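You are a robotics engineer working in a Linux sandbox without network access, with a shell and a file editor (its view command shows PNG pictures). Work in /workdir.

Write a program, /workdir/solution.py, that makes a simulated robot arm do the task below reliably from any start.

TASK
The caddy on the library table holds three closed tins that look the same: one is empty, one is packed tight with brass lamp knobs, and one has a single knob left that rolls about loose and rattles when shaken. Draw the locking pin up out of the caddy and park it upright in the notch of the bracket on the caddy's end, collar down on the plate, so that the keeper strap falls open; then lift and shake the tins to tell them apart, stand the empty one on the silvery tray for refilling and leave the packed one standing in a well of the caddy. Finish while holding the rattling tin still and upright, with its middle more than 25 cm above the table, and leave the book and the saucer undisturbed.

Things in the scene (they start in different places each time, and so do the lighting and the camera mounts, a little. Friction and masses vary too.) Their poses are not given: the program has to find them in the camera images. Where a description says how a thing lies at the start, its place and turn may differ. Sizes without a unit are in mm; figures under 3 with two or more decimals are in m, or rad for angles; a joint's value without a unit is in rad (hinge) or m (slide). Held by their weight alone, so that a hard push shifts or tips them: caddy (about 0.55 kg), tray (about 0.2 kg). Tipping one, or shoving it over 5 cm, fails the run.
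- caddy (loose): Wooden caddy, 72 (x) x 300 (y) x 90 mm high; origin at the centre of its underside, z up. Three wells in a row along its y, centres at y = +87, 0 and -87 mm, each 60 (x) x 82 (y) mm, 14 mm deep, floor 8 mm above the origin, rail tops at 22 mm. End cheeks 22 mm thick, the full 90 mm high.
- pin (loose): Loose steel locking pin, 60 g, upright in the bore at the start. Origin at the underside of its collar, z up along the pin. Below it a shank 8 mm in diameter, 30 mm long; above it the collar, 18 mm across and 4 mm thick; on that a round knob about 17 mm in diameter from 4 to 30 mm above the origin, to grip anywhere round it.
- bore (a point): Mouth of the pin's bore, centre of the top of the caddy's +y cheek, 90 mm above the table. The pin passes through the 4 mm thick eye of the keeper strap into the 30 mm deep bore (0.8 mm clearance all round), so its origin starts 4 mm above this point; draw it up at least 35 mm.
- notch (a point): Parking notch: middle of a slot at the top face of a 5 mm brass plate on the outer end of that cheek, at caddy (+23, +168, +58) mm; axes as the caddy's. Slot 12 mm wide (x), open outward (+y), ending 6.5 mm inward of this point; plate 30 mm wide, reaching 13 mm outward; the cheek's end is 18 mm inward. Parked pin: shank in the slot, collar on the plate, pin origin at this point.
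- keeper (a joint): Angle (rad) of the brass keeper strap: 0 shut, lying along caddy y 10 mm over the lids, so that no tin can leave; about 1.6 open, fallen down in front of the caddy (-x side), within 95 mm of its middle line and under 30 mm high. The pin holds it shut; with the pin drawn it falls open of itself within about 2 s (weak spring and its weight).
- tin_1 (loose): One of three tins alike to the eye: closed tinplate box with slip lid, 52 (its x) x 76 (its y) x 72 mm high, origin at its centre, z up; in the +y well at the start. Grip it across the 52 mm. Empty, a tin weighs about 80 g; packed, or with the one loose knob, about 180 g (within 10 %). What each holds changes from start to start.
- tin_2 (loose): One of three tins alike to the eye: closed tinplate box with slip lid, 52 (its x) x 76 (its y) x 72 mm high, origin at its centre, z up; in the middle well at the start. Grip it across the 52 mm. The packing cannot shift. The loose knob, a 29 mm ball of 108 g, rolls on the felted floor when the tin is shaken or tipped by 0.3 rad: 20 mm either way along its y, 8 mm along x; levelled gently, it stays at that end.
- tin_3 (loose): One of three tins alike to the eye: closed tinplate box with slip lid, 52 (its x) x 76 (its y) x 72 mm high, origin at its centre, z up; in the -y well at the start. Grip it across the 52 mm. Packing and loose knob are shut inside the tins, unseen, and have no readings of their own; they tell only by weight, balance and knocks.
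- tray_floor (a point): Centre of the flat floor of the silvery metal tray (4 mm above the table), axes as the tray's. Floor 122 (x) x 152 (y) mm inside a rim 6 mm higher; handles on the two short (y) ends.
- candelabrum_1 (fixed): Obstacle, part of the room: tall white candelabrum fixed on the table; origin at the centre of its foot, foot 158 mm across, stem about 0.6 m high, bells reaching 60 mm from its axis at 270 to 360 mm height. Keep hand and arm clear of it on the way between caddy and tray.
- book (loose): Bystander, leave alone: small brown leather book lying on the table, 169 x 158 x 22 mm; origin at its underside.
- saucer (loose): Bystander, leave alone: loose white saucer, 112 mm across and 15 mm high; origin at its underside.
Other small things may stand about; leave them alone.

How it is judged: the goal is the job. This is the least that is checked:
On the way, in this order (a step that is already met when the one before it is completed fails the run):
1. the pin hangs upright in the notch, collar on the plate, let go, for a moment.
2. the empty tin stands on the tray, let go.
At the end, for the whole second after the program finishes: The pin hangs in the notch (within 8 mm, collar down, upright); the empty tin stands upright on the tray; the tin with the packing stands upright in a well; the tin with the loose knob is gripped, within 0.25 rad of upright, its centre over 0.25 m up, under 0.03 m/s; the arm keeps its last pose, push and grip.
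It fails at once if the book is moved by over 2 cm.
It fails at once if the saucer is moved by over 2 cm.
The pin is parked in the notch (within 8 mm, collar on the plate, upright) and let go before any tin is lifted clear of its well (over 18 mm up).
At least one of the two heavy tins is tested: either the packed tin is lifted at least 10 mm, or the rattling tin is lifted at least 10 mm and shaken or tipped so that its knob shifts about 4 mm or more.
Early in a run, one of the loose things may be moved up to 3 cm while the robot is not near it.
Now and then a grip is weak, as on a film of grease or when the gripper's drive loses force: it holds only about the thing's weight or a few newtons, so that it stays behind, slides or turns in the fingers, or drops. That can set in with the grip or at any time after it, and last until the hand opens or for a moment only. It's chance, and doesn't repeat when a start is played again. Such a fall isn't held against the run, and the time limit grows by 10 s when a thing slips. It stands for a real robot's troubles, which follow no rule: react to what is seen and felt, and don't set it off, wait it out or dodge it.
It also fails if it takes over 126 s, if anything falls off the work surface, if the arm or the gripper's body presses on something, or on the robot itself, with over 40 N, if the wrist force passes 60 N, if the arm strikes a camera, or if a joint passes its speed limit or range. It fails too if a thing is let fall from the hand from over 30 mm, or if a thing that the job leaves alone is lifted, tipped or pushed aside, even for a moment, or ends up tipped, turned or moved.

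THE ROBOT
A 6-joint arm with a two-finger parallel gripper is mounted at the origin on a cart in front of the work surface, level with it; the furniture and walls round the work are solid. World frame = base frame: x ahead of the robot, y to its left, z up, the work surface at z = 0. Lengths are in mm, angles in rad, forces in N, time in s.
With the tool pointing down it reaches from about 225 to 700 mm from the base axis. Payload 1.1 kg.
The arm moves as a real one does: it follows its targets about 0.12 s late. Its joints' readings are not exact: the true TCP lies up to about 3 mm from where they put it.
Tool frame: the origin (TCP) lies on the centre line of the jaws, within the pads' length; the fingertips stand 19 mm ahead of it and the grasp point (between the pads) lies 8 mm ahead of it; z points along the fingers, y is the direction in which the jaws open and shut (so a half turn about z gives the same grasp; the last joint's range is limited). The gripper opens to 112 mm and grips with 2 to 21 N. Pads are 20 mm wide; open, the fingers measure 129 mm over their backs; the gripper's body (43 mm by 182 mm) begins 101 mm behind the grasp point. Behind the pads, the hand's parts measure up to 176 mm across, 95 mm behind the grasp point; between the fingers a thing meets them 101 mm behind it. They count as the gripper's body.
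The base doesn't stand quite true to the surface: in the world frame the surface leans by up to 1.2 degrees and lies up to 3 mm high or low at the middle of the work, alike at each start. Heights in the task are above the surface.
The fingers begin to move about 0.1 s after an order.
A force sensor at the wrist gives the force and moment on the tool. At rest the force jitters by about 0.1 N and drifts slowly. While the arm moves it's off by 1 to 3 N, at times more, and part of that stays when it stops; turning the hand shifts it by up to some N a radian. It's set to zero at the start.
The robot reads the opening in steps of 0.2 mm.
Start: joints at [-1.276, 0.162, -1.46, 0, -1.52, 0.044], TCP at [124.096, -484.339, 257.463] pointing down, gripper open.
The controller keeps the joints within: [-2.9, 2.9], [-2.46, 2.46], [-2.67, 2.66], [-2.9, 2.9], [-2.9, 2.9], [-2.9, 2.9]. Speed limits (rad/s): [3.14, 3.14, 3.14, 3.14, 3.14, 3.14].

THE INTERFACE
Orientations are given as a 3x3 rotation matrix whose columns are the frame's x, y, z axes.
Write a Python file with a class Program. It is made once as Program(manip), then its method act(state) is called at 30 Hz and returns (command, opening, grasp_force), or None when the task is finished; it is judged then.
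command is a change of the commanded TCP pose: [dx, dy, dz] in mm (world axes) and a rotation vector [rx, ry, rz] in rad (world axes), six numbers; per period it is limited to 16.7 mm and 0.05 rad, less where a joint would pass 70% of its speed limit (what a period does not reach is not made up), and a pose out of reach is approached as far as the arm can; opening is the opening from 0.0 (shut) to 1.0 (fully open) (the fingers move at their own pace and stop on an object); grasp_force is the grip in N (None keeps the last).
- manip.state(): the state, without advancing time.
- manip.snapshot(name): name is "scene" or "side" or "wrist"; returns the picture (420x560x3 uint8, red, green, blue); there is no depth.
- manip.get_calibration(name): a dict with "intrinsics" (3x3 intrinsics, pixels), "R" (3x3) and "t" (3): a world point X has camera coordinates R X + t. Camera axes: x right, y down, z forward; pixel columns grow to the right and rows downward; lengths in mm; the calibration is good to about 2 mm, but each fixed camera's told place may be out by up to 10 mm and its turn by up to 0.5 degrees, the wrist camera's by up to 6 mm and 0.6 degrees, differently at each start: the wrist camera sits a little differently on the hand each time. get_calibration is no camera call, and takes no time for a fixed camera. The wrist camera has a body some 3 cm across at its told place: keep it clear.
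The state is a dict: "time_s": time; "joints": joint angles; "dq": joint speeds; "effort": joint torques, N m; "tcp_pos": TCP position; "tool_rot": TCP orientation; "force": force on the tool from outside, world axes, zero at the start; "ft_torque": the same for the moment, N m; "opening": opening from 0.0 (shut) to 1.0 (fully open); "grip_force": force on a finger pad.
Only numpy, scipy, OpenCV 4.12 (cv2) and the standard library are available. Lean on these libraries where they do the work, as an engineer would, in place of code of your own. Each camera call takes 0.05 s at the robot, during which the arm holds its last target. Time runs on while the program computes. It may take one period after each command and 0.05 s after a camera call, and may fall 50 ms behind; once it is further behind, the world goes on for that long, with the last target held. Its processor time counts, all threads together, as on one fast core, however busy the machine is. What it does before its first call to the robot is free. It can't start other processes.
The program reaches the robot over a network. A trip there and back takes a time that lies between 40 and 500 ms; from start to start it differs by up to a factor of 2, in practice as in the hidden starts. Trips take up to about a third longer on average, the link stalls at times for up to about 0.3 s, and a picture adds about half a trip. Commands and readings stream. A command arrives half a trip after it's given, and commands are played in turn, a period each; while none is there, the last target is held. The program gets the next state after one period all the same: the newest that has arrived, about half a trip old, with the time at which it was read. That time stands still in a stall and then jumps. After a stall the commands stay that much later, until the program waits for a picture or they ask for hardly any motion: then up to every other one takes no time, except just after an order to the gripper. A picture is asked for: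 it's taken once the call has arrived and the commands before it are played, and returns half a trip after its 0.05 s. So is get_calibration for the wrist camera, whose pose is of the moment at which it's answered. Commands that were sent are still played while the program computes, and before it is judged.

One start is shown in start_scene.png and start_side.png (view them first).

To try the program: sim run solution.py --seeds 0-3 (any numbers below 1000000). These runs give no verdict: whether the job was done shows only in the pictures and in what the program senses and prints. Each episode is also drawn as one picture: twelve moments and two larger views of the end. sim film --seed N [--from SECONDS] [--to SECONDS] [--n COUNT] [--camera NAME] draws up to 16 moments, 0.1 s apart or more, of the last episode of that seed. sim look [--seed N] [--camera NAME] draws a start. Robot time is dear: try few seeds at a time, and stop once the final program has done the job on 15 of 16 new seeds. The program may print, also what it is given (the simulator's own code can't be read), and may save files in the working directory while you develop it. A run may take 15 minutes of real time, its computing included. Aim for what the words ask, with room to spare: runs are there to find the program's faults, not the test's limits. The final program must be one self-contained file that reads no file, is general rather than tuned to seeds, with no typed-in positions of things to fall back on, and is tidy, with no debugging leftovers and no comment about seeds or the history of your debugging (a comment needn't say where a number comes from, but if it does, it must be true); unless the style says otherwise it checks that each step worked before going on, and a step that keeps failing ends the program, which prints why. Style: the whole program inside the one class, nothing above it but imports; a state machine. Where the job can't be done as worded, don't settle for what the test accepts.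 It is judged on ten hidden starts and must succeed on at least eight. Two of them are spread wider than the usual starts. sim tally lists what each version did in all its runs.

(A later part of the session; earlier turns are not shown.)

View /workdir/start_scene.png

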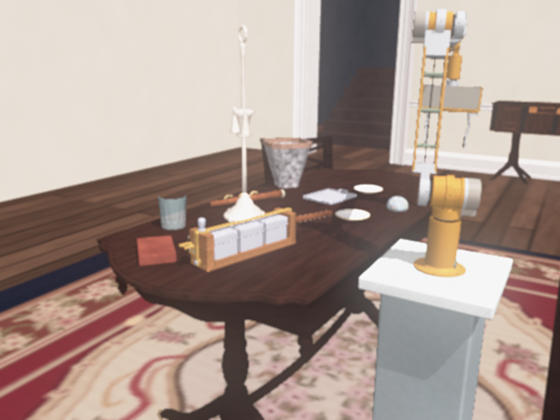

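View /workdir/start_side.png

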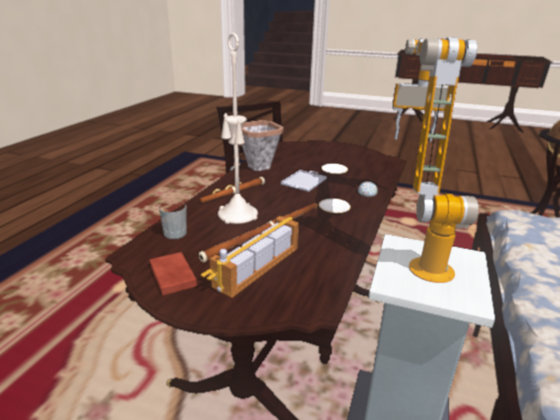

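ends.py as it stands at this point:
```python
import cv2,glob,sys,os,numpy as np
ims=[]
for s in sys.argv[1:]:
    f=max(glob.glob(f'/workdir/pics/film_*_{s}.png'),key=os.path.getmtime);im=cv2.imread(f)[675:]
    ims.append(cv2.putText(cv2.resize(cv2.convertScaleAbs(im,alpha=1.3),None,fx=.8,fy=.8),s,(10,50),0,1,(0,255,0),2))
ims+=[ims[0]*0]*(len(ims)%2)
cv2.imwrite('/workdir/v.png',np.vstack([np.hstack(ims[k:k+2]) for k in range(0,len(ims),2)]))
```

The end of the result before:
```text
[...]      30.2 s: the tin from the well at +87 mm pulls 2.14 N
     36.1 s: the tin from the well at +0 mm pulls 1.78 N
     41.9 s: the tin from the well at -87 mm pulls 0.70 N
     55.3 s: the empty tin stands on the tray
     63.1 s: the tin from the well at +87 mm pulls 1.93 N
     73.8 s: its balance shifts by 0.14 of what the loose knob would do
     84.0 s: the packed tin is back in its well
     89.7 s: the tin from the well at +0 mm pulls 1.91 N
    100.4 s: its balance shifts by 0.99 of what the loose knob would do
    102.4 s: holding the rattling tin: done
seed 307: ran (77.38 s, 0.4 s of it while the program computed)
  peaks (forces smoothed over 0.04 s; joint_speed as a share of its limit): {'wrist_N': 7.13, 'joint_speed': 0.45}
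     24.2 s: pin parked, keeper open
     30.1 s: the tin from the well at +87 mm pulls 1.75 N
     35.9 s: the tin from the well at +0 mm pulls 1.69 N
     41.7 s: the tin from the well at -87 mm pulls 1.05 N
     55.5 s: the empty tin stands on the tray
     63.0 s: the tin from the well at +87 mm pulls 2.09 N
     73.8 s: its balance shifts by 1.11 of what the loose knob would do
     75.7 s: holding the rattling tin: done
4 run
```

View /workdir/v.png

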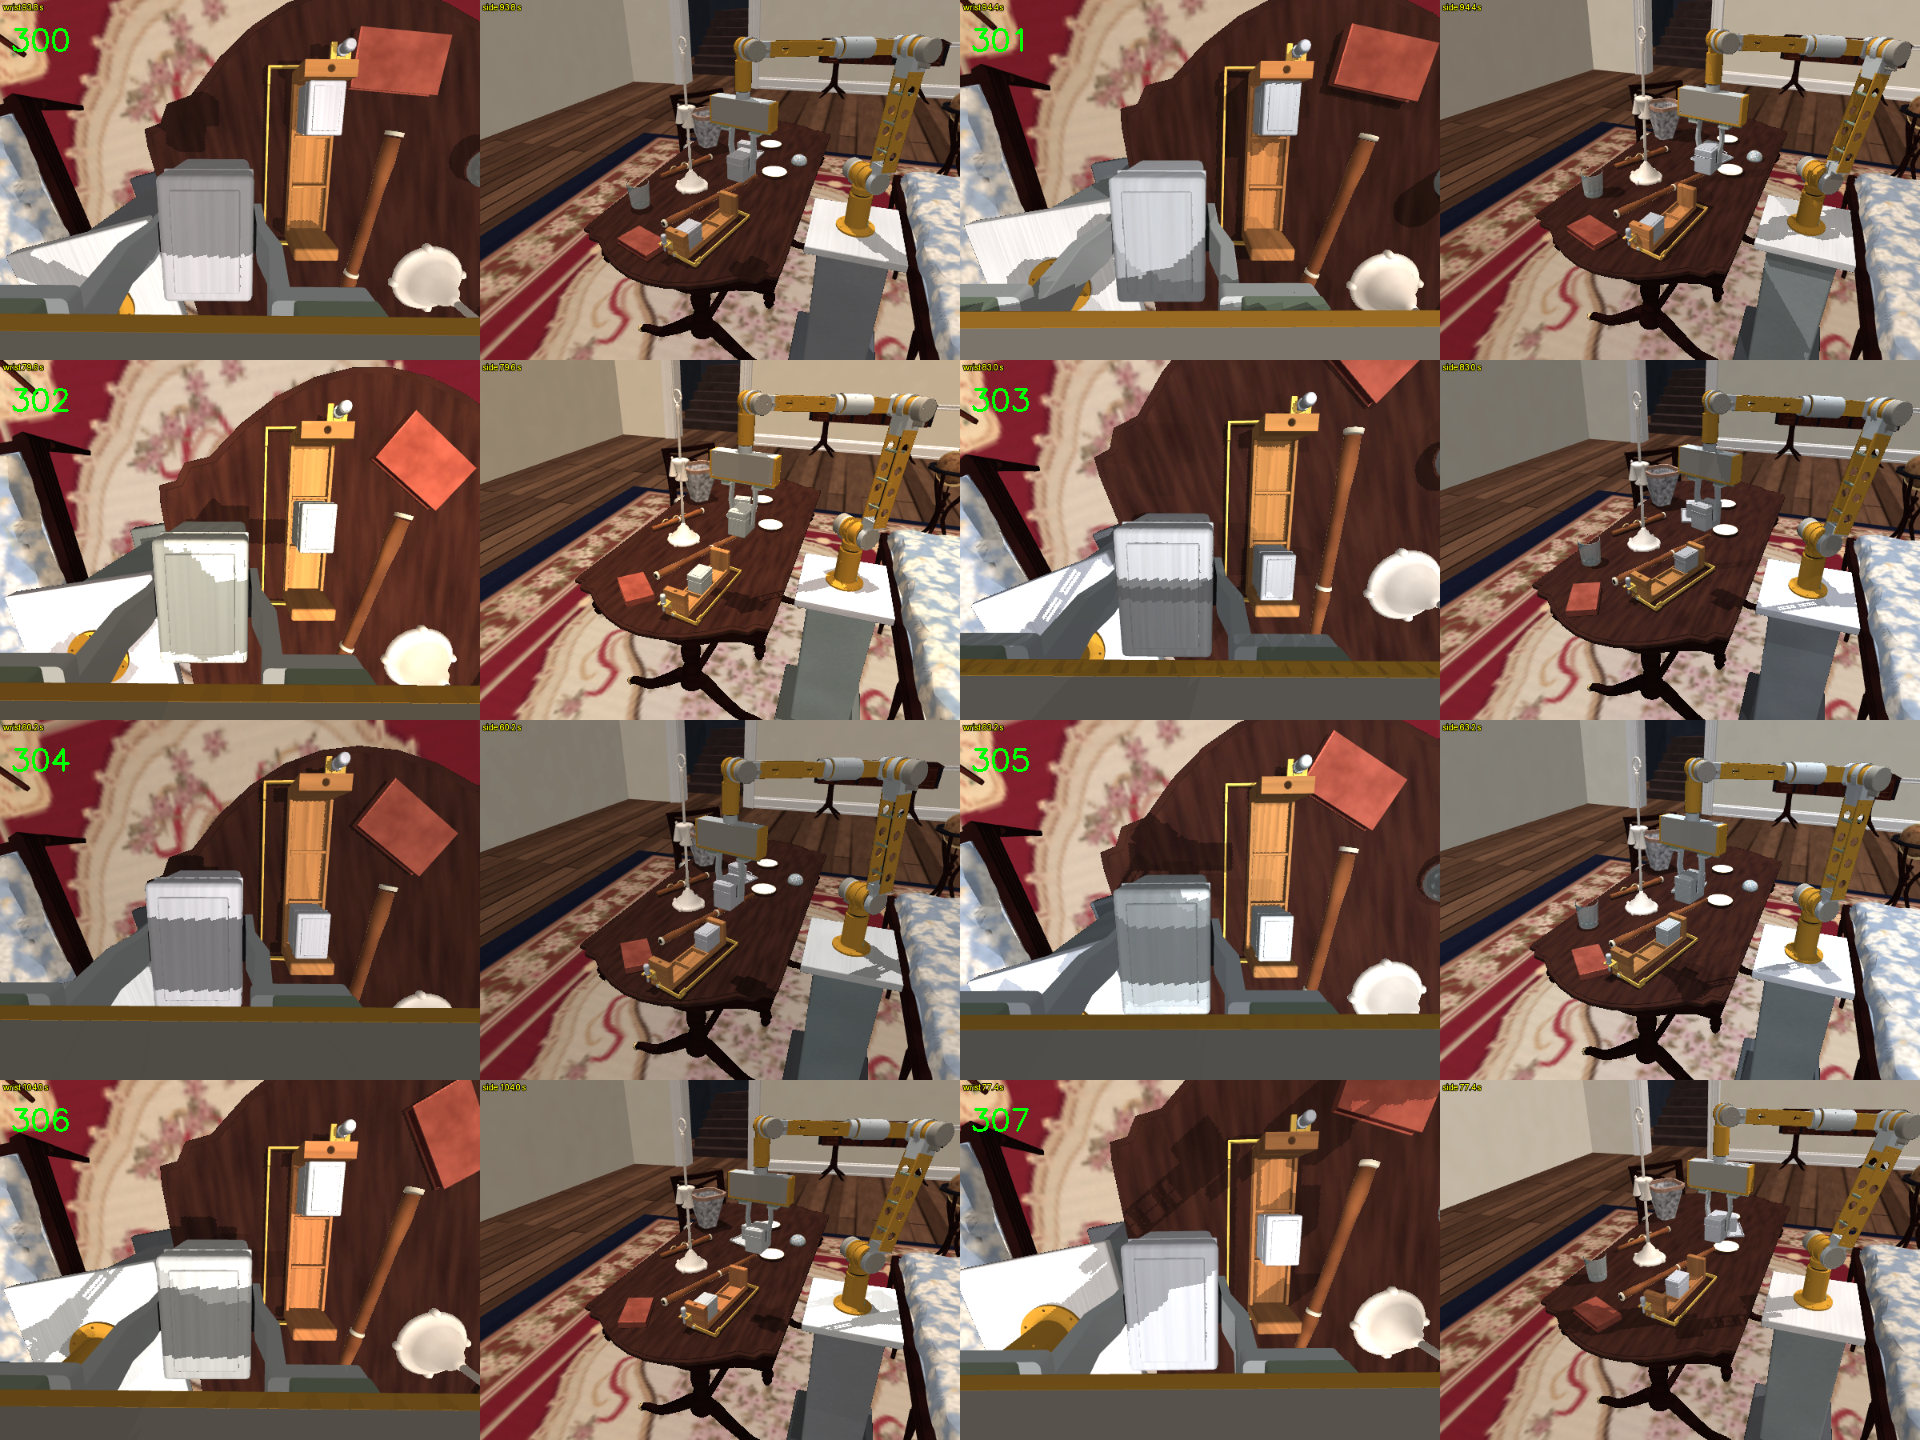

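```bash
cd /workdir && md5sum solution.py && sim run solution.py --seeds 308-311 2>&1 | tail -120
```

```text
512b618c9d838a20c03ee3502510f1ec  solution.py
seed 308: ran (100.97 s, 0.38 s of it while the program computed)
  peaks (forces smoothed over 0.04 s; joint_speed as a share of its limit): {'wrist_N': 6.39, 'joint_speed': 0.48}
  printed:
     22.8 s: pin parked, keeper open
     28.4 s: the tin from the well at +87 mm pulls 1.76 N
     34.3 s: the tin from the well at +0 mm pulls 1.62 N
     39.9 s: the tin from the well at -87 mm pulls 0.89 N
     53.6 s: the empty tin stands on the tray
     61.5 s: the tin from the well at +87 mm pulls 1.62 N
     72.1 s: its balance shifts by -0.15 of what the loose knob would do
     81.6 s: the packed tin is back in its well
     87.2 s: the tin from the well at +0 mm pulls 1.94 N
     97.5 s: its balance shifts by 1.01 of what the loose knob would do
     99.4 s: holding the rattling tin: done
seed 309: ran (88.41 s, 0.82 s of it while the program computed)
  peaks (forces smoothed over 0.04 s; joint_speed as a share of its limit): {'wrist_N': 7.08, 'joint_speed': 0.47}
  printed:
     26.0 s: pin parked, keeper open
     31.3 s: the tin from the well at +87 mm pulls 0.99 N
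     44.4 s: the empty tin stands on the tray
     51.1 s: the tin from the well at +0 mm pulls 1.97 N
     60.9 s: its balance shifts by -0.09 of what the loose knob would do
     69.6 s: the packed tin is back in its well
     74.9 s: the tin from the well at -87 mm pulls 1.99 N
     85.1 s: its balance shifts by 1.01 of what the loose knob would do
     86.9 s: holding the rattling tin: done
seed 310: ran (97.49 s, 0.39 s of it while the program computed)
  peaks (forces smoothed over 0.04 s; joint_speed as a share of its limit): {'wrist_N': 8.34, 'joint_speed': 0.42}
  printed:
     23.7 s: pin parked, keeper open
     29.6 s: the tin from the well at +87 mm pulls 1.98 N
     35.3 s: the tin from the well at +0 mm pulls 0.93 N
     49.1 s: the empty tin stands on the tray
     56.3 s: the tin from the well at +87 mm pulls 1.85 N
     67.0 s: its balance shifts by 0.08 of what the loose knob would do
     77.3 s: the packed tin is back in its well
     83.0 s: the tin from the well at -87 mm pulls 1.76 N
     93.9 s: its balance shifts by 1.09 of what the loose knob would do
     95.8 s: holding the rattling tin: done
seed 311: ran (91.03 s, 0.39 s of it while the program computed)
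  peaks (forces smoothed over 0.04 s; joint_speed as a share of its limit): {'wrist_N': 6.42, 'joint_speed': 0.44}
  printed:
     21.7 s: pin parked, keeper open
     27.3 s: the tin from the well at +87 mm pulls 1.88 N
     32.7 s: the tin from the well at +0 mm pulls 1.04 N
     45.4 s: the empty tin stands on the tray
     52.3 s: the tin from the well at +87 mm pulls 1.79 N
     62.5 s: its balance shifts by 0.14 of what the loose knob would do
     72.1 s: the packed tin is back in its well
     77.3 s: the tin from the well at -87 mm pulls 1.85 N
     87.7 s: its balance shifts by 0.98 of what the loose knob would do
     89.5 s: holding the rattling tin: done
seed 308 drawn, picture: /workdir/pics/film_51_308.png
seed 309 drawn, picture: /workdir/pics/film_51_309.png
seed 310 drawn, picture: /workdir/pics/film_51_310.png
seed 311 drawn, picture: /workdir/pics/film_51_311.png
4 run
```

```bash
cd /workdir && sim run solution.py --seeds 312-315 2>&1 | tail -120; python3 ends.py 308 309 310 311 312 313 314 315
```

View /workdir/v.png

```text
seed 312: ran (86.51 s, 0.39 s of it while the program computed)
  peaks (forces smoothed over 0.04 s; joint_speed as a share of its limit): {'wrist_N': 9.45, 'joint_speed': 0.44}
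  printed:
     22.4 s: pin parked, keeper open
     27.7 s: the tin from the well at +87 mm pulls 0.77 N
     41.4 s: the empty tin stands on the tray
     48.5 s: the tin from the well at +0 mm pulls 1.83 N
     58.5 s: its balance shifts by 0.17 of what the loose knob would do
     67.5 s: the packed tin is back in its well
     72.7 s: the tin from the well at -87 mm pulls 1.90 N
     83.1 s: its balance shifts by 0.87 of what the loose knob would do
     84.9 s: holding the rattling tin: done
seed 313: ran (103.52 s, 0.91 s of it while the program computed)
  peaks (forces smoothed over 0.04 s; joint_speed as a share of its limit): {'wrist_N': 6.95, 'joint_speed': 0.48}
  printed:
     22.0 s: pin parked, keeper open
     27.3 s: the tin from the well at +87 mm pulls 1.04 N
     41.2 s: the empty tin stands on the tray
     49.1 s: the tin from the well at +0 mm pulls 1.84 N
     59.3 s: its balance shifts by -0.06 of what the loose knob would do
     61.4 s: the tin is not held firm and square; trying again
     67.2 s: the tin from the well at +0 mm must be taken again; trying again
     74.3 s: the tin from the well at +0 mm pulls 1.82 N
     84.3 s: the packed tin is back in its well
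     89.5 s: the tin from the well at -87 mm pulls 1.75 N
    100.2 s: its balance shifts by 0.85 of what the loose knob would do
    102.0 s: holding the rattling tin: done
seed 314: ran (77.03 s, 0.38 s of it while the program computed)
  peaks (forces smoothed over 0.04 s; joint_speed as a share of its limit): {'wrist_N': 6.33, 'joint_speed': 0.46}
  printed:
     13.0 s: no firm grip on the pin; trying again
     27.8 s: pin parked, keeper open
     33.1 s: the tin from the well at +87 mm pulls 1.76 N
     38.4 s: the tin from the well at +0 mm pulls 1.76 N
     43.7 s: the tin from the well at -87 mm pulls 0.89 N
     56.3 s: the empty tin stands on the tray
     63.1 s: the tin from the well at +87 mm pulls 2.08 N
     73.6 s: its balance shifts by 1.01 of what the loose knob would do
     75.5 s: holding the rattling tin: done
seed 315: ran (71.85 s, 0.38 s of it while the program computed)
  peaks (forces smoothed over 0.04 s; joint_speed as a share of its limit): {'wrist_N': 6.92, 'joint_speed': 0.44}
  printed:
     22.0 s: pin parked, keeper open
     27.6 s: the tin from the well at +87 mm pulls 1.80 N
     32.9 s: the tin from the well at +0 mm pulls 1.84 N
     38.3 s: the tin from the well at -87 mm pulls 1.07 N
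     51.0 s: the empty tin stands on the tray
     58.1 s: the tin from the well at +87 mm pulls 2.01 N
     68.5 s: its balance shifts by 1.08 of what the loose knob would do
     70.3 s: holding the rattling tin: done
seed 312 drawn, picture: /workdir/pics/film_55_312.png
seed 313 drawn, picture: /workdir/pics/film_55_313.png
seed 314 drawn, picture: /workdir/pics/film_55_314.png
seed 315 drawn, picture: /workdir/pics/film_55_315.png
4 run
```

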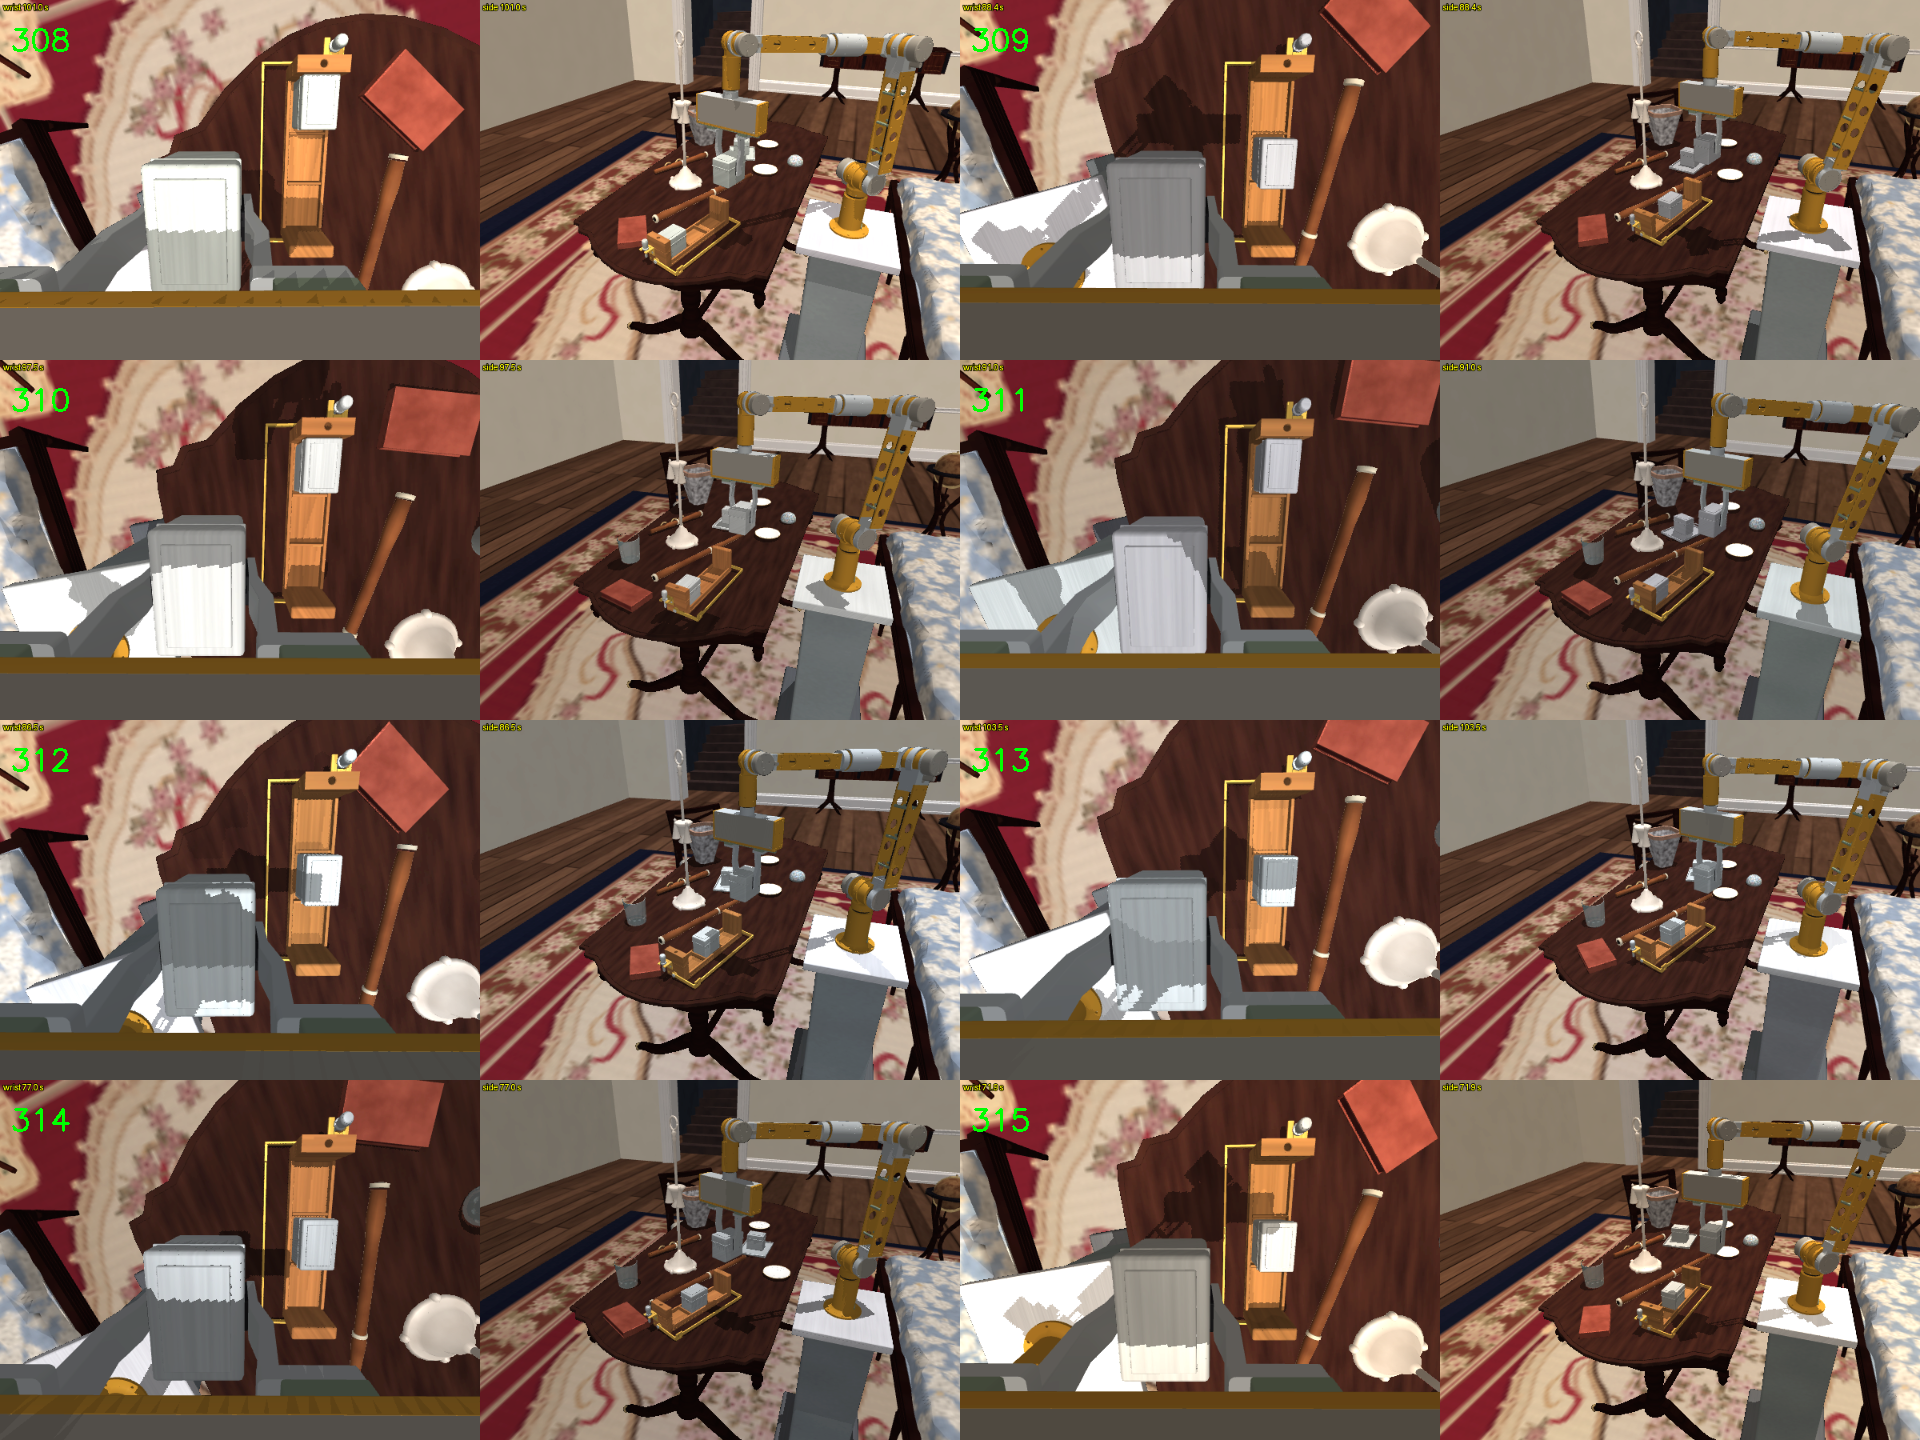

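```bash
cd /workdir && for s in $(seq 300 315); do sim film --seed $s --from 200 --n 1 --camera scene 2>&1 | tail -1; done; sim tally | tail -40
```

```bash
cd /workdir && wc -l solution.py && grep -nE "^[^ ]" solution.py; grep -niE "seed|debug|DBG|open\(|imwrite|pickle|TODO" solution.py; head -40 solution.py
```

```text
picture: /workdir/pics/part_5_300.png
picture: /workdir/pics/part_6_301.png
picture: /workdir/pics/part_7_302.png
picture: /workdir/pics/part_8_303.png
picture: /workdir/pics/part_9_304.png
picture: /workdir/pics/part_10_305.png
picture: /workdir/pics/part_11_306.png
picture: /workdir/pics/part_12_307.png
picture: /workdir/pics/part_13_308.png
picture: /workdir/pics/part_14_309.png
picture: /workdir/pics/part_15_310.png
picture: /workdir/pics/part_16_311.png
picture: /workdir/pics/part_17_312.png
picture: /workdir/pics/part_18_313.png
picture: /workdir/pics/part_19_314.png
picture: /workdir/pics/part_20_315.png
versions 1-3: 5 runs
version 4, dev.py: 2 runs, on seeds 0-1; peak wrist force 8 N, highest fall 1 mm, largest shift of a thing to be left alone 787 mm
version 5, dev.py: 4 runs, on seeds 2-5; peak wrist force 7 N, highest fall 1 mm, largest shift of a thing to be left alone 718 mm
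version 6, i1.py: 1 runs, on seeds 6; peak wrist force 8 N, highest fall 194 mm, largest shift of a thing to be left alone 607 mm
version 7, i2.py: 1 runs, on seeds 7; peak wrist force 8 N, highest fall 66 mm, largest shift of a thing to be left alone 610 mm
version 8, i3.py: 1 runs, on seeds 8; peak wrist force 6 N, highest fall 5 mm, largest shift of a thing to be left alone 189 mm
version 9, i3.py: 1 runs, on seeds 9; peak wrist force 6 N, highest fall 8 mm, largest shift of a thing to be left alone 195 mm
version 10, i4.py: 1 runs, on seeds 10; peak wrist force 6 N, highest fall 1 mm, largest shift of a thing to be left alone 0 mm
version 11, solution.py: 4 runs, on seeds 100-103; peak wrist force 8 N, highest fall 3 mm, largest shift of a thing to be left alone 704 mm
version 12, short.py: 10 runs, on seeds 103-112; peak wrist force 4 N, highest fall 0 mm, largest shift of a thing to be left alone 0 mm
version 13, solution.py: 8 runs, on seeds 200-207; peak wrist force 8 N, highest fall 1 mm, largest shift of a thing to be left alone 732 mm
version 14, dev.py: 1 runs, on seeds 205; peak wrist force 7 N, highest fall 1 mm, largest shift of a thing to be left alone 621 mm
version 15, solution.py as it stands: 16 runs, on seeds 300-315; peak wrist force 9 N, highest fall 1 mm, largest shift of a thing to be left alone 808 mm
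```

```text
928 solution.py
1:import collections
2:import itertools
3:from types import SimpleNamespace
5:import cv2
6:import numpy as np
7:from scipy.ndimage import median_filter
8:from scipy.optimize import least_squares
9:from scipy.spatial.transform import Rotation
12:class Program:
import collections
import itertools
from types import SimpleNamespace

import cv2
import numpy as np
from scipy.ndimage import median_filter
from scipy.optimize import least_squares
from scipy.spatial.transform import Rotation


class Program:
    """Parks the caddy's pin, sorts its three tins and ends holding the one that rattles.

    A state machine: each state is a generator that yields arm commands and returns the next state.

        survey -> locate_caddy -> sight_pin <-> (draw_pin -> park_pin)
        sight_pin -> review_caddy -> choose_tin -> grip_tin -> lift_tin -> deliver_tin | return_tin | shake_tin
        shake_tin -> return_tin | hold_tin
        deliver_tin, return_tin -> find_tin -> review_caddy
        a tin that slips -> regrip_tin -> find_tin;  a tin that drops -> find_tin (-> right_tin)

    The empty tin is told by its weight. The rattling one is told by tipping it each way: its knob
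    stays at the lower end, which shifts the moment at the wrist. Things are located by fitting
    the outlines of simple models to the wrist camera's picture. Poses are 4x4 matrices, in mm.
    """

    RATE = 30                 # commands per second
    STROKE = 112.0            # full opening of the jaws
    NEAREST = 260.0           # the hand keeps so far from the base's axis
    GRIP = 15.0               # N
    LATE = 108.0              # s, after which the last tin is taken to rattle without being shaken too
    TRIES = 4                 # failures of one kind that end the program
    BODY_EDGE = np.array([[19.5, 20.0, -97.0]])       # tool frame: where the gripper's body cuts off the wrist picture

    # Caddy frame.
    WELLS = (87.0, 0.0, -87.0)
    WELL_FLOOR = 8.0
    BORE = (0.0, 139.0, 94.0)         # the pin's origin at the start
    NOTCH = (23.0, 168.0, 58.0)
```

```bash
cd /workdir && sim tally --help 2>&1 | head -20; sim tally | head -20; ls -lt d | head -20; sed -n '/^class Program/,$p' dev.py | tail -60; python3 -c "
import cv2;print(cv2.imread('pics/part_5_300.png').shape)"; for s in $(seq 300 315); do sim film --seed $s --from 0 --to 0.05 --n 1 --camera scene 2>&1 | tail -1; done
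```

View /workdir/pics/part_5_300.png

```text
usage: sim tally [-h] [program]

positional arguments:
  program

options:
  -h, --help  show this help message and exit
versions 1-3: 5 runs
version 4, dev.py: 2 runs, on seeds 0-1; peak wrist force 8 N, highest fall 1 mm, largest shift of a thing to be left alone 787 mm
version 5, dev.py: 4 runs, on seeds 2-5; peak wrist force 7 N, highest fall 1 mm, largest shift of a thing to be left alone 718 mm
version 6, i1.py: 1 runs, on seeds 6; peak wrist force 8 N, highest fall 194 mm, largest shift of a thing to be left alone 607 mm
version 7, i2.py: 1 runs, on seeds 7; peak wrist force 8 N, highest fall 66 mm, largest shift of a thing to be left alone 610 mm
version 8, i3.py: 1 runs, on seeds 8; peak wrist force 6 N, highest fall 5 mm, largest shift of a thing to be left alone 189 mm
version 9, i3.py: 1 runs, on seeds 9; peak wrist force 6 N, highest fall 8 mm, largest shift of a thing to be left alone 195 mm
version 10, i4.py: 1 runs, on seeds 10; peak wrist force 6 N, highest fall 1 mm, largest shift of a thing to be left alone 0 mm
version 11, solution.py: 4 runs, on seeds 100-103; peak wrist force 8 N, highest fall 3 mm, largest shift of a thing to be left alone 704 mm
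version 12, short.py: 10 runs, on seeds 103-112; peak wrist force 4 N, highest fall 0 mm, largest shift of a thing to be left alone 0 mm
version 13, solution.py: 8 runs, on seeds 200-207; peak wrist force 8 N, highest fall 1 mm, largest shift of a thing to be left alone 732 mm
version 14, dev.py: 1 runs, on seeds 205; peak wrist force 7 N, highest fall 1 mm, largest shift of a thing to be left alone 621 mm
version 15, solution.py as it stands: 16 runs, on seeds 300-315; peak wrist force 9 N, highest fall 1 mm, largest shift of a thing to be left alone 808 mm
total 263596
-rw-r--r-- 1 agent agent 17621093 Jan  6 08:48 r252957.pk
-rw-r--r-- 1 agent agent  2954600 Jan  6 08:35 r245518.pk
-rw-r--r-- 1 agent agent  2956802 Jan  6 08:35 r245483.pk
-rw-r--r-- 1 agent agent  2957533 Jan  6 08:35 r245342.pk
-rw-r--r-- 1 agent agent  2958264 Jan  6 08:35 r245340.pk
-rw-r--r-- 1 agent agent  2955331 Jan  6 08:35 r245328.pk
-rw-r--r-- 1 agent agent  2953869 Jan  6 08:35 r245294.pk
-rw-r--r-- 1 agent agent  2954600 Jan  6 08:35 r245130.pk
-rw-r--r-- 1 agent agent  2956802 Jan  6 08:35 r245125.pk
-rw-r--r-- 1 agent agent  2957533 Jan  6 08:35 r245119.pk
-rw-r--r-- 1 agent agent  2954445 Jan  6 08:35 r245118.pk
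-rw-r--r-- 1 agent agent  8682520 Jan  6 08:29 r241794.pk
-rw-r--r-- 1 agent agent 12366516 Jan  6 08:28 r241082.pk
-rw-r--r-- 1 agent agent 10358733 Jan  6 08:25 r239257.pk
-rw-r--r-- 1 agent agent 19175637 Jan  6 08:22 r237419.pk
-rw-r--r-- 1 agent agent 18440665 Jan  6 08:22 r237391.pk
-rw-r--r-- 1 agent agent 19907428 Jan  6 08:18 r235166.pk
-rw-r--r-- 1 agent agent 15108564 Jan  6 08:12 r231787.pk
-rw-r--r-- 1 agent agent 15024204 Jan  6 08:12 r231758.pk
        for colour in set(colours):
            inside[colours == colour] = cv2.remap(view.masks[colour], rays[colours == colour], None, cv2.INTER_NEAREST)
        profile = cv2.remap(view.rgb, rays, None, cv2.INTER_LINEAR, borderMode=cv2.BORDER_REPLICATE)
        gradient = np.gradient(profile, axis=1)
        slope = np.linalg.norm(gradient, axis=2)
        # Where the background has the same colour, a step in brightness the expected way counts a little.
        brighter, colour = gradient[:, 4:-4].sum(axis=2) > 0, colours[:, None]
        expected = (colour == "sheet") | (colour == "pad") & brighter | (colour == "warm") & ~brighter
        merit = np.where(inside[:, 8:], np.minimum(slope[:, 4:-4], 8) * expected, slope[:, 4:-4])
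        merit = merit * inside[:, :-8] / (1 + (offsets[4:-4] / reach) ** 2)
        around = merit.argmax(axis=1)[:, None] + np.arange(2, 7)
        weights = np.take_along_axis(slope, around, axis=1) ** 2 + 1e-9
        found = pixels + np.average(offsets[around], axis=1, weights=weights)[:, None] * normals
        shown = self.in_picture(view, pixels)
        good = shown & self.in_picture(view, found) & (merit.max(axis=1) > 4)
        return points[good], normals[good], found[good], shown.sum()

    def fit(self, view, model, guess, spread, reach):
        """Fits a model's pose to the picture, searching ever closer to its outline.

        spread is the uncertainty of the guess along and about its own axes. Returns the pose and
        the share of the outline that lies on edges.
        """
        seen = self.camera(view) @ guess
        change = lambda x: self.pose(x[:3] * spread[:3], x[3:] * spread[3:])
        x = np.zeros(6)
        for radius in np.geomspace(reach, 2, int(2 * np.log2(reach))).round():
            points, normals, found, shown = self.edges(view, model, seen @ change(x), radius)
            if len(points) < 12:
                return guess, 0.0
            miss = lambda x: np.sum((self.project(seen @ change(x), points) - found) * normals, axis=1)
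            x = least_squares(lambda x: np.r_[np.arcsinh(4 * miss(x) / radius), 2 * x], x,
                              method="lm", ftol=1e-3, xtol=1e-3).x
        return guess @ change(x), np.sum(np.abs(miss(x)) < 1.5) / shown

import pickle as _pk, time as _tm, os as _os
_Base = Program
class Program(_Base):
    def __init__(s, m):
        s._log=[]; s._views=[]; s._said=[]
        super().__init__(m); s._mount0=s.mount.copy()
    def look(s,*a,**k):
        v = yield from super().look(*a,**k)
        s._views.append(dict(im=v.rgb.astype(np.uint8),tool=v.tool,mount=s.mount.copy(),t=s.now['time_s'],caddy=s.caddy,tray=s.tray,state=s.steps.__name__,opening=s.now["opening"]*112,tin=s.tin and dict(vars(s.tin)),held=s.held))
        return v
    def act(s, st):
        r=None
        try:
            r=super().act(st)
            if r is not None and hasattr(s,'_inject'): r=s._inject(r)
            w=bool(s.holding) and st['grip_force']<11
            if w!=getattr(s,'_w',False): s.say(f"DBG !!! weak={w} gf={st['grip_force']:.1f} in {s.steps.__name__}")
            s._w=w
            s._log.append(dict(st,goal=s.goal,jaws=s.jaws,state=s.steps.__name__))
            return r
        finally:
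            if r is None or st['time_s']>getattr(s,'_d',124):
                s._d=st['time_s']+9
                fn='/workdir/d/r%d.pk'%(int(_tm.time()*10)%1000000); print(fn, 'mount shift',(np.linalg.inv(s.mount)[:3,3]-np.linalg.inv(s._mount0)[:3,3]).round(2))
                _pk.dump(dict(log=s._log,views=s._views,K=s.intrinsics,mount0=s._mount0),open(fn,'wb'))
(450, 1200, 3)
picture: /workdir/pics/part_21_300.png
picture: /workdir/pics/part_22_301.png
picture: /workdir/pics/part_23_302.png
picture: /workdir/pics/part_24_303.png
picture: /workdir/pics/part_25_304.png
picture: /workdir/pics/part_26_305.png
picture: /workdir/pics/part_27_306.png
picture: /workdir/pics/part_28_307.png
picture: /workdir/pics/part_29_308.png
picture: /workdir/pics/part_30_309.png
picture: /workdir/pics/part_31_310.png
picture: /workdir/pics/part_32_311.png
picture: /workdir/pics/part_33_312.png
picture: /workdir/pics/part_34_313.png
picture: /workdir/pics/part_35_314.png
picture: /workdir/pics/part_36_315.png
```

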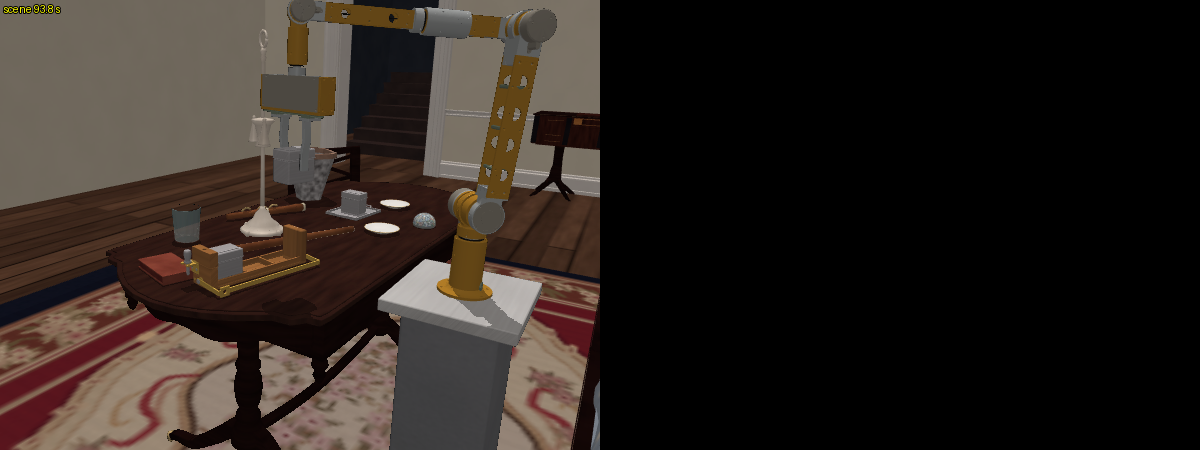

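```bash
cd /workdir && cat > cmp.py <<'E'
import cv2,numpy as np,pickle
T=[]
for i,s in enumerate(range(300,316)):
    e=cv2.imread(f'pics/part_{5+i}_{s}.png')[130:340,80:480]; b=cv2.imread(f'pics/part_{21+i}_{s}.png')[130:340,80:480]
    d=np.abs(e.astype(int)-b).max(2)>28
    o=(e*0.9).astype(np.uint8); o[d]=(0.5*o[d]+0.5*np.array([0,255,0])).astype(np.uint8)
    e=e.copy(); cv2.putText(e,str(s),(3,20),0,0.7,(0,255,255),2)
    T.append(np.hstack([e,o]))
cv2.imwrite('v.png',np.vstack([np.hstack(T[i:i+2]) for i in range(0,16,2)]))
r=pickle.load(open('d/r252957.pk','rb'))
v=r['views'][-1]; c,t=v['caddy'],v['tray']
for w in (87,0,-87):
    p=(c@[0,w,44,1])[:3]; q=(t@[0,0,36,1])[:3]; print(w,np.linalg.norm(p-q).round(1))
print([(round(v['t']),v['state'],v['tin'] and v['tin'].get('well')) for v in r['views'] if 'deliver' in v['state']])
E
python3 cmp.py
```

View /workdir/v.png

```text
87 756.4
0 671.6
-87 587.5
[(64, 'deliver_tin', -87.0)]
```

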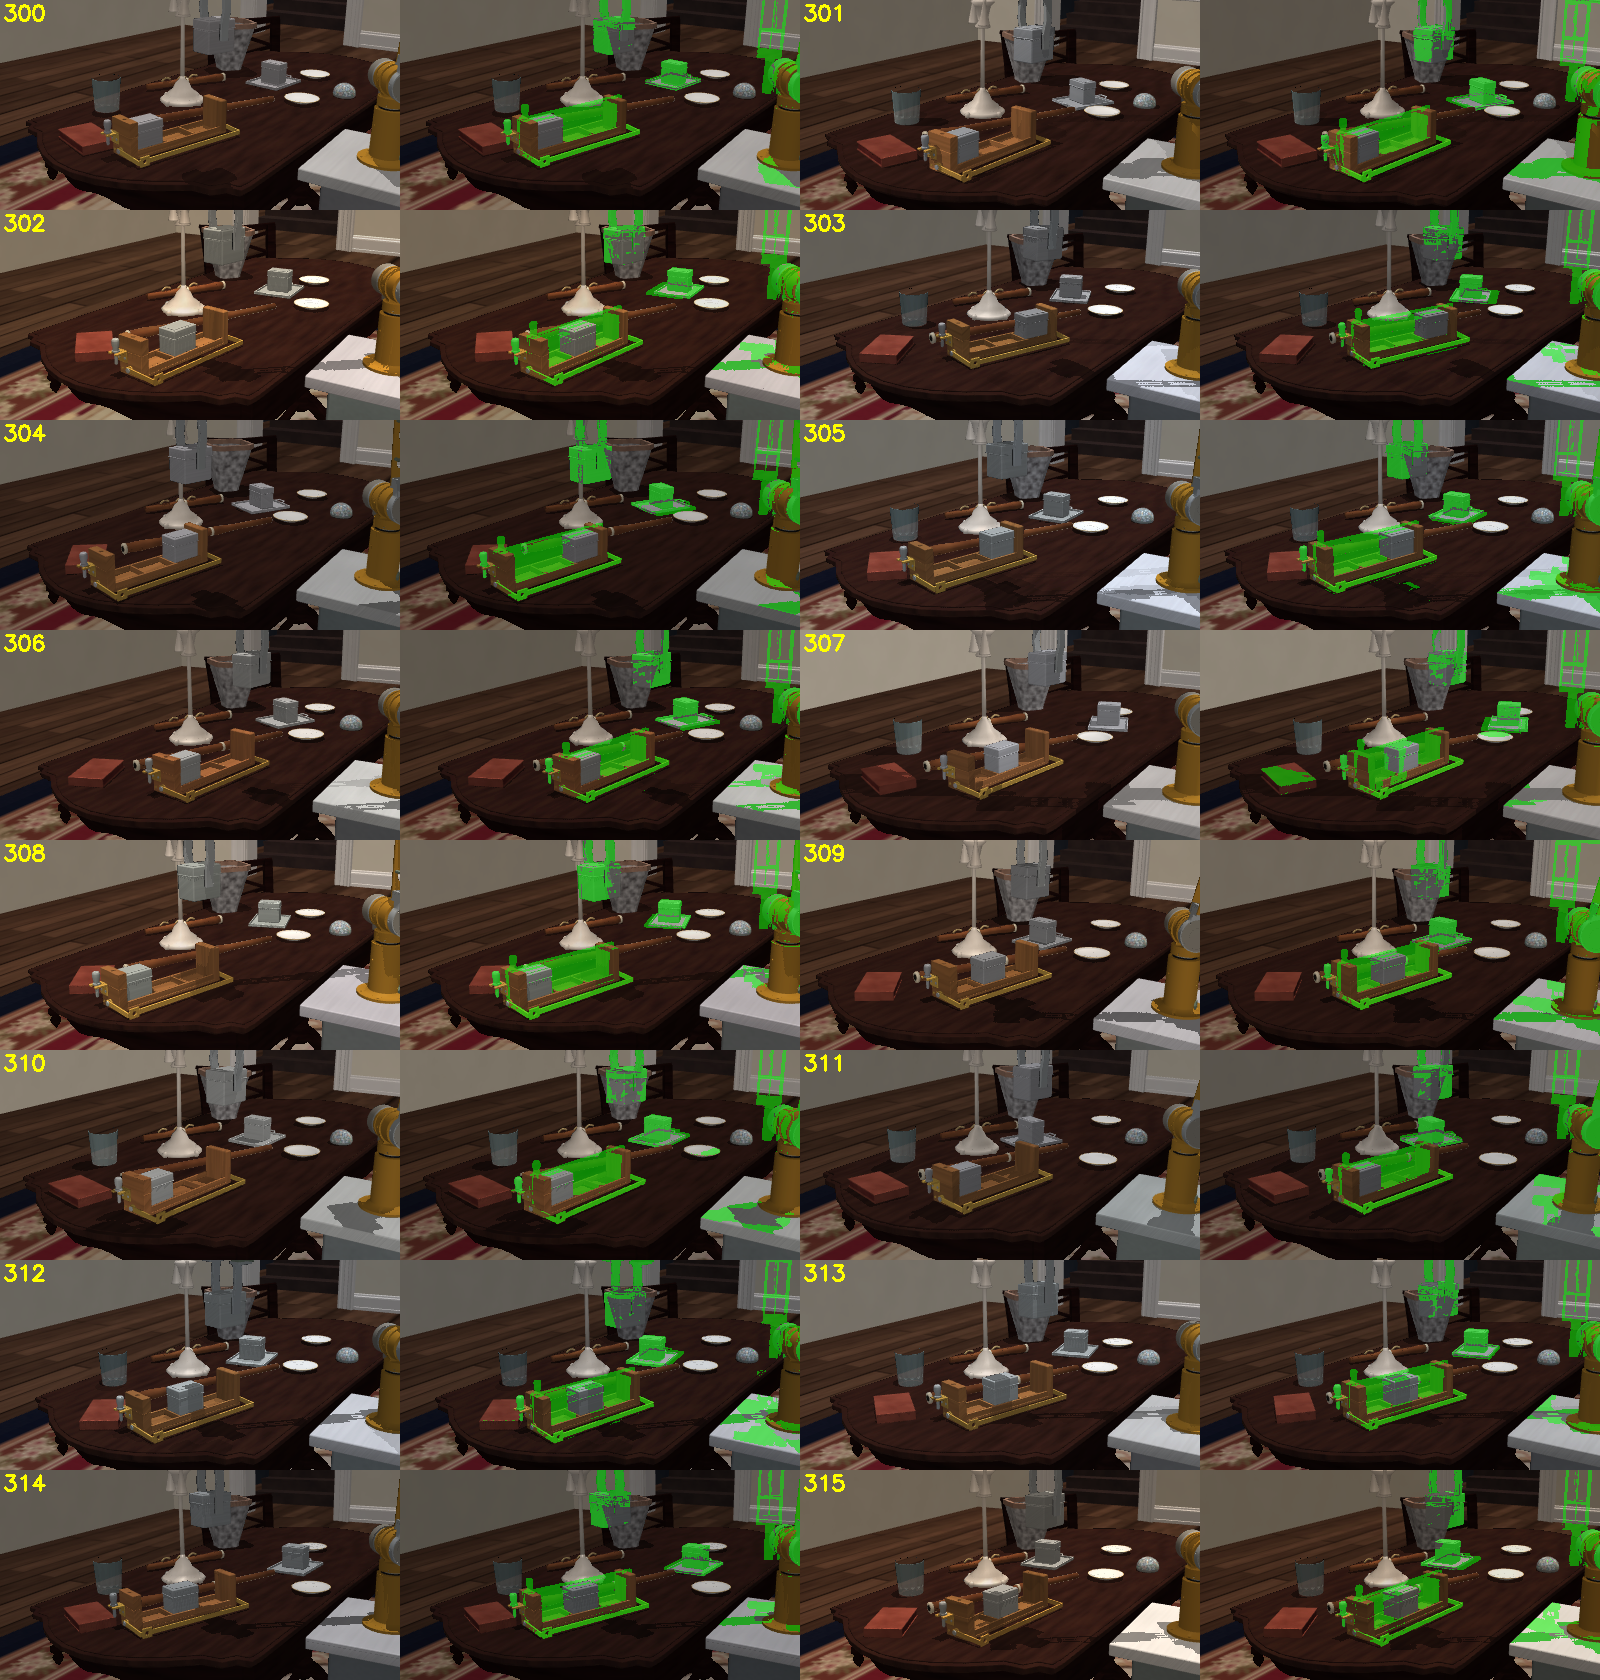

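```bash
cd /workdir && python3 - <<'E'
import pickle,numpy as np
r=pickle.load(open('d/r252957.pk','rb'))
v=r['views'][-1]; c=v['caddy']
L=r['log']; i=[k for k,l in enumerate(L) if l['state']=='deliver_tin']
j=i[0]
while L[j]['state']!='grip_tin': j-=1
p0=np.array(L[j]['tcp_pos'])
d=[np.linalg.norm(np.array(L[k]['tcp_pos'])-p0) for k in i if L[k]['opening']*112<56]
print('farthest carry of the empty tin',max(d))
E
for s in 300 304 307 310 315; do sim film --seed $s --from 20 --to 20.05 --n 1 --camera scene | tail -1; done
python3 - <<'E'
import cv2,numpy as np,glob
T=[]
for s in (300,304,307,310,315):
    f=sorted(glob.glob(f'/workdir/pics/part_*_{s}.png'),key=lambda x:int(x.split('_')[1]))[-3:]
    e,b,m=[cv2.imread(x) for x in f]
    T.append(np.hstack([cv2.resize(x[175:245,290:440],None,fx=3,fy=3) for x in (b,m,e)]))
cv2.imwrite('/workdir/v.png',np.vstack(T))
E
```

View /workdir/v.png

```text
farthest carry of the empty tin 634.5907109164664
picture: /workdir/pics/part_37_300.png
picture: /workdir/pics/part_38_304.png
picture: /workdir/pics/part_39_307.png
picture: /workdir/pics/part_40_310.png
picture: /workdir/pics/part_41_315.png
```

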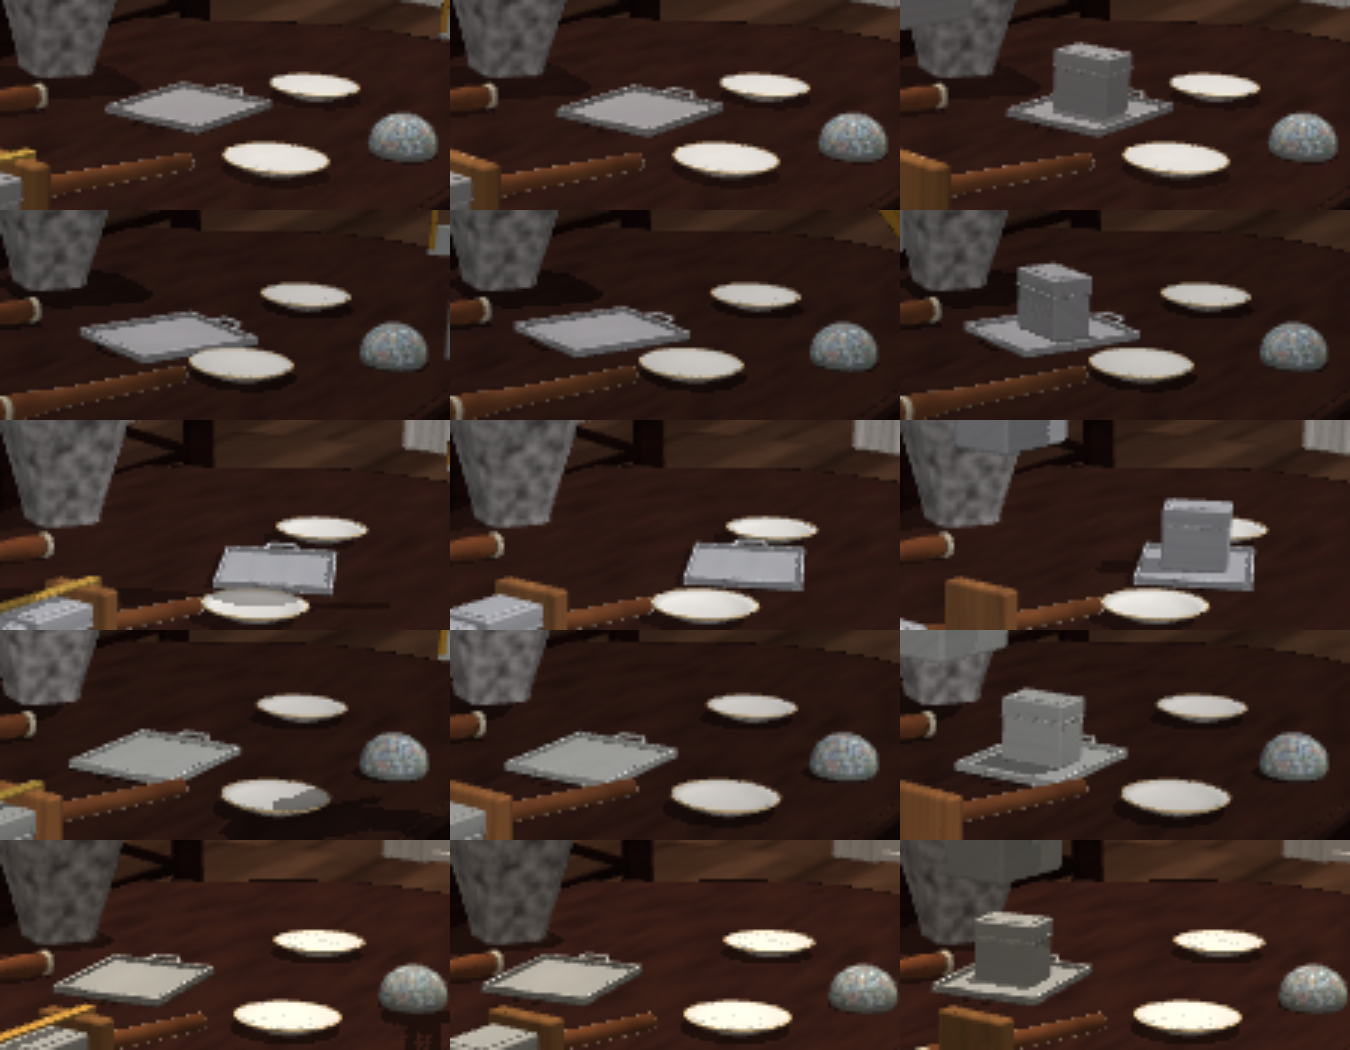

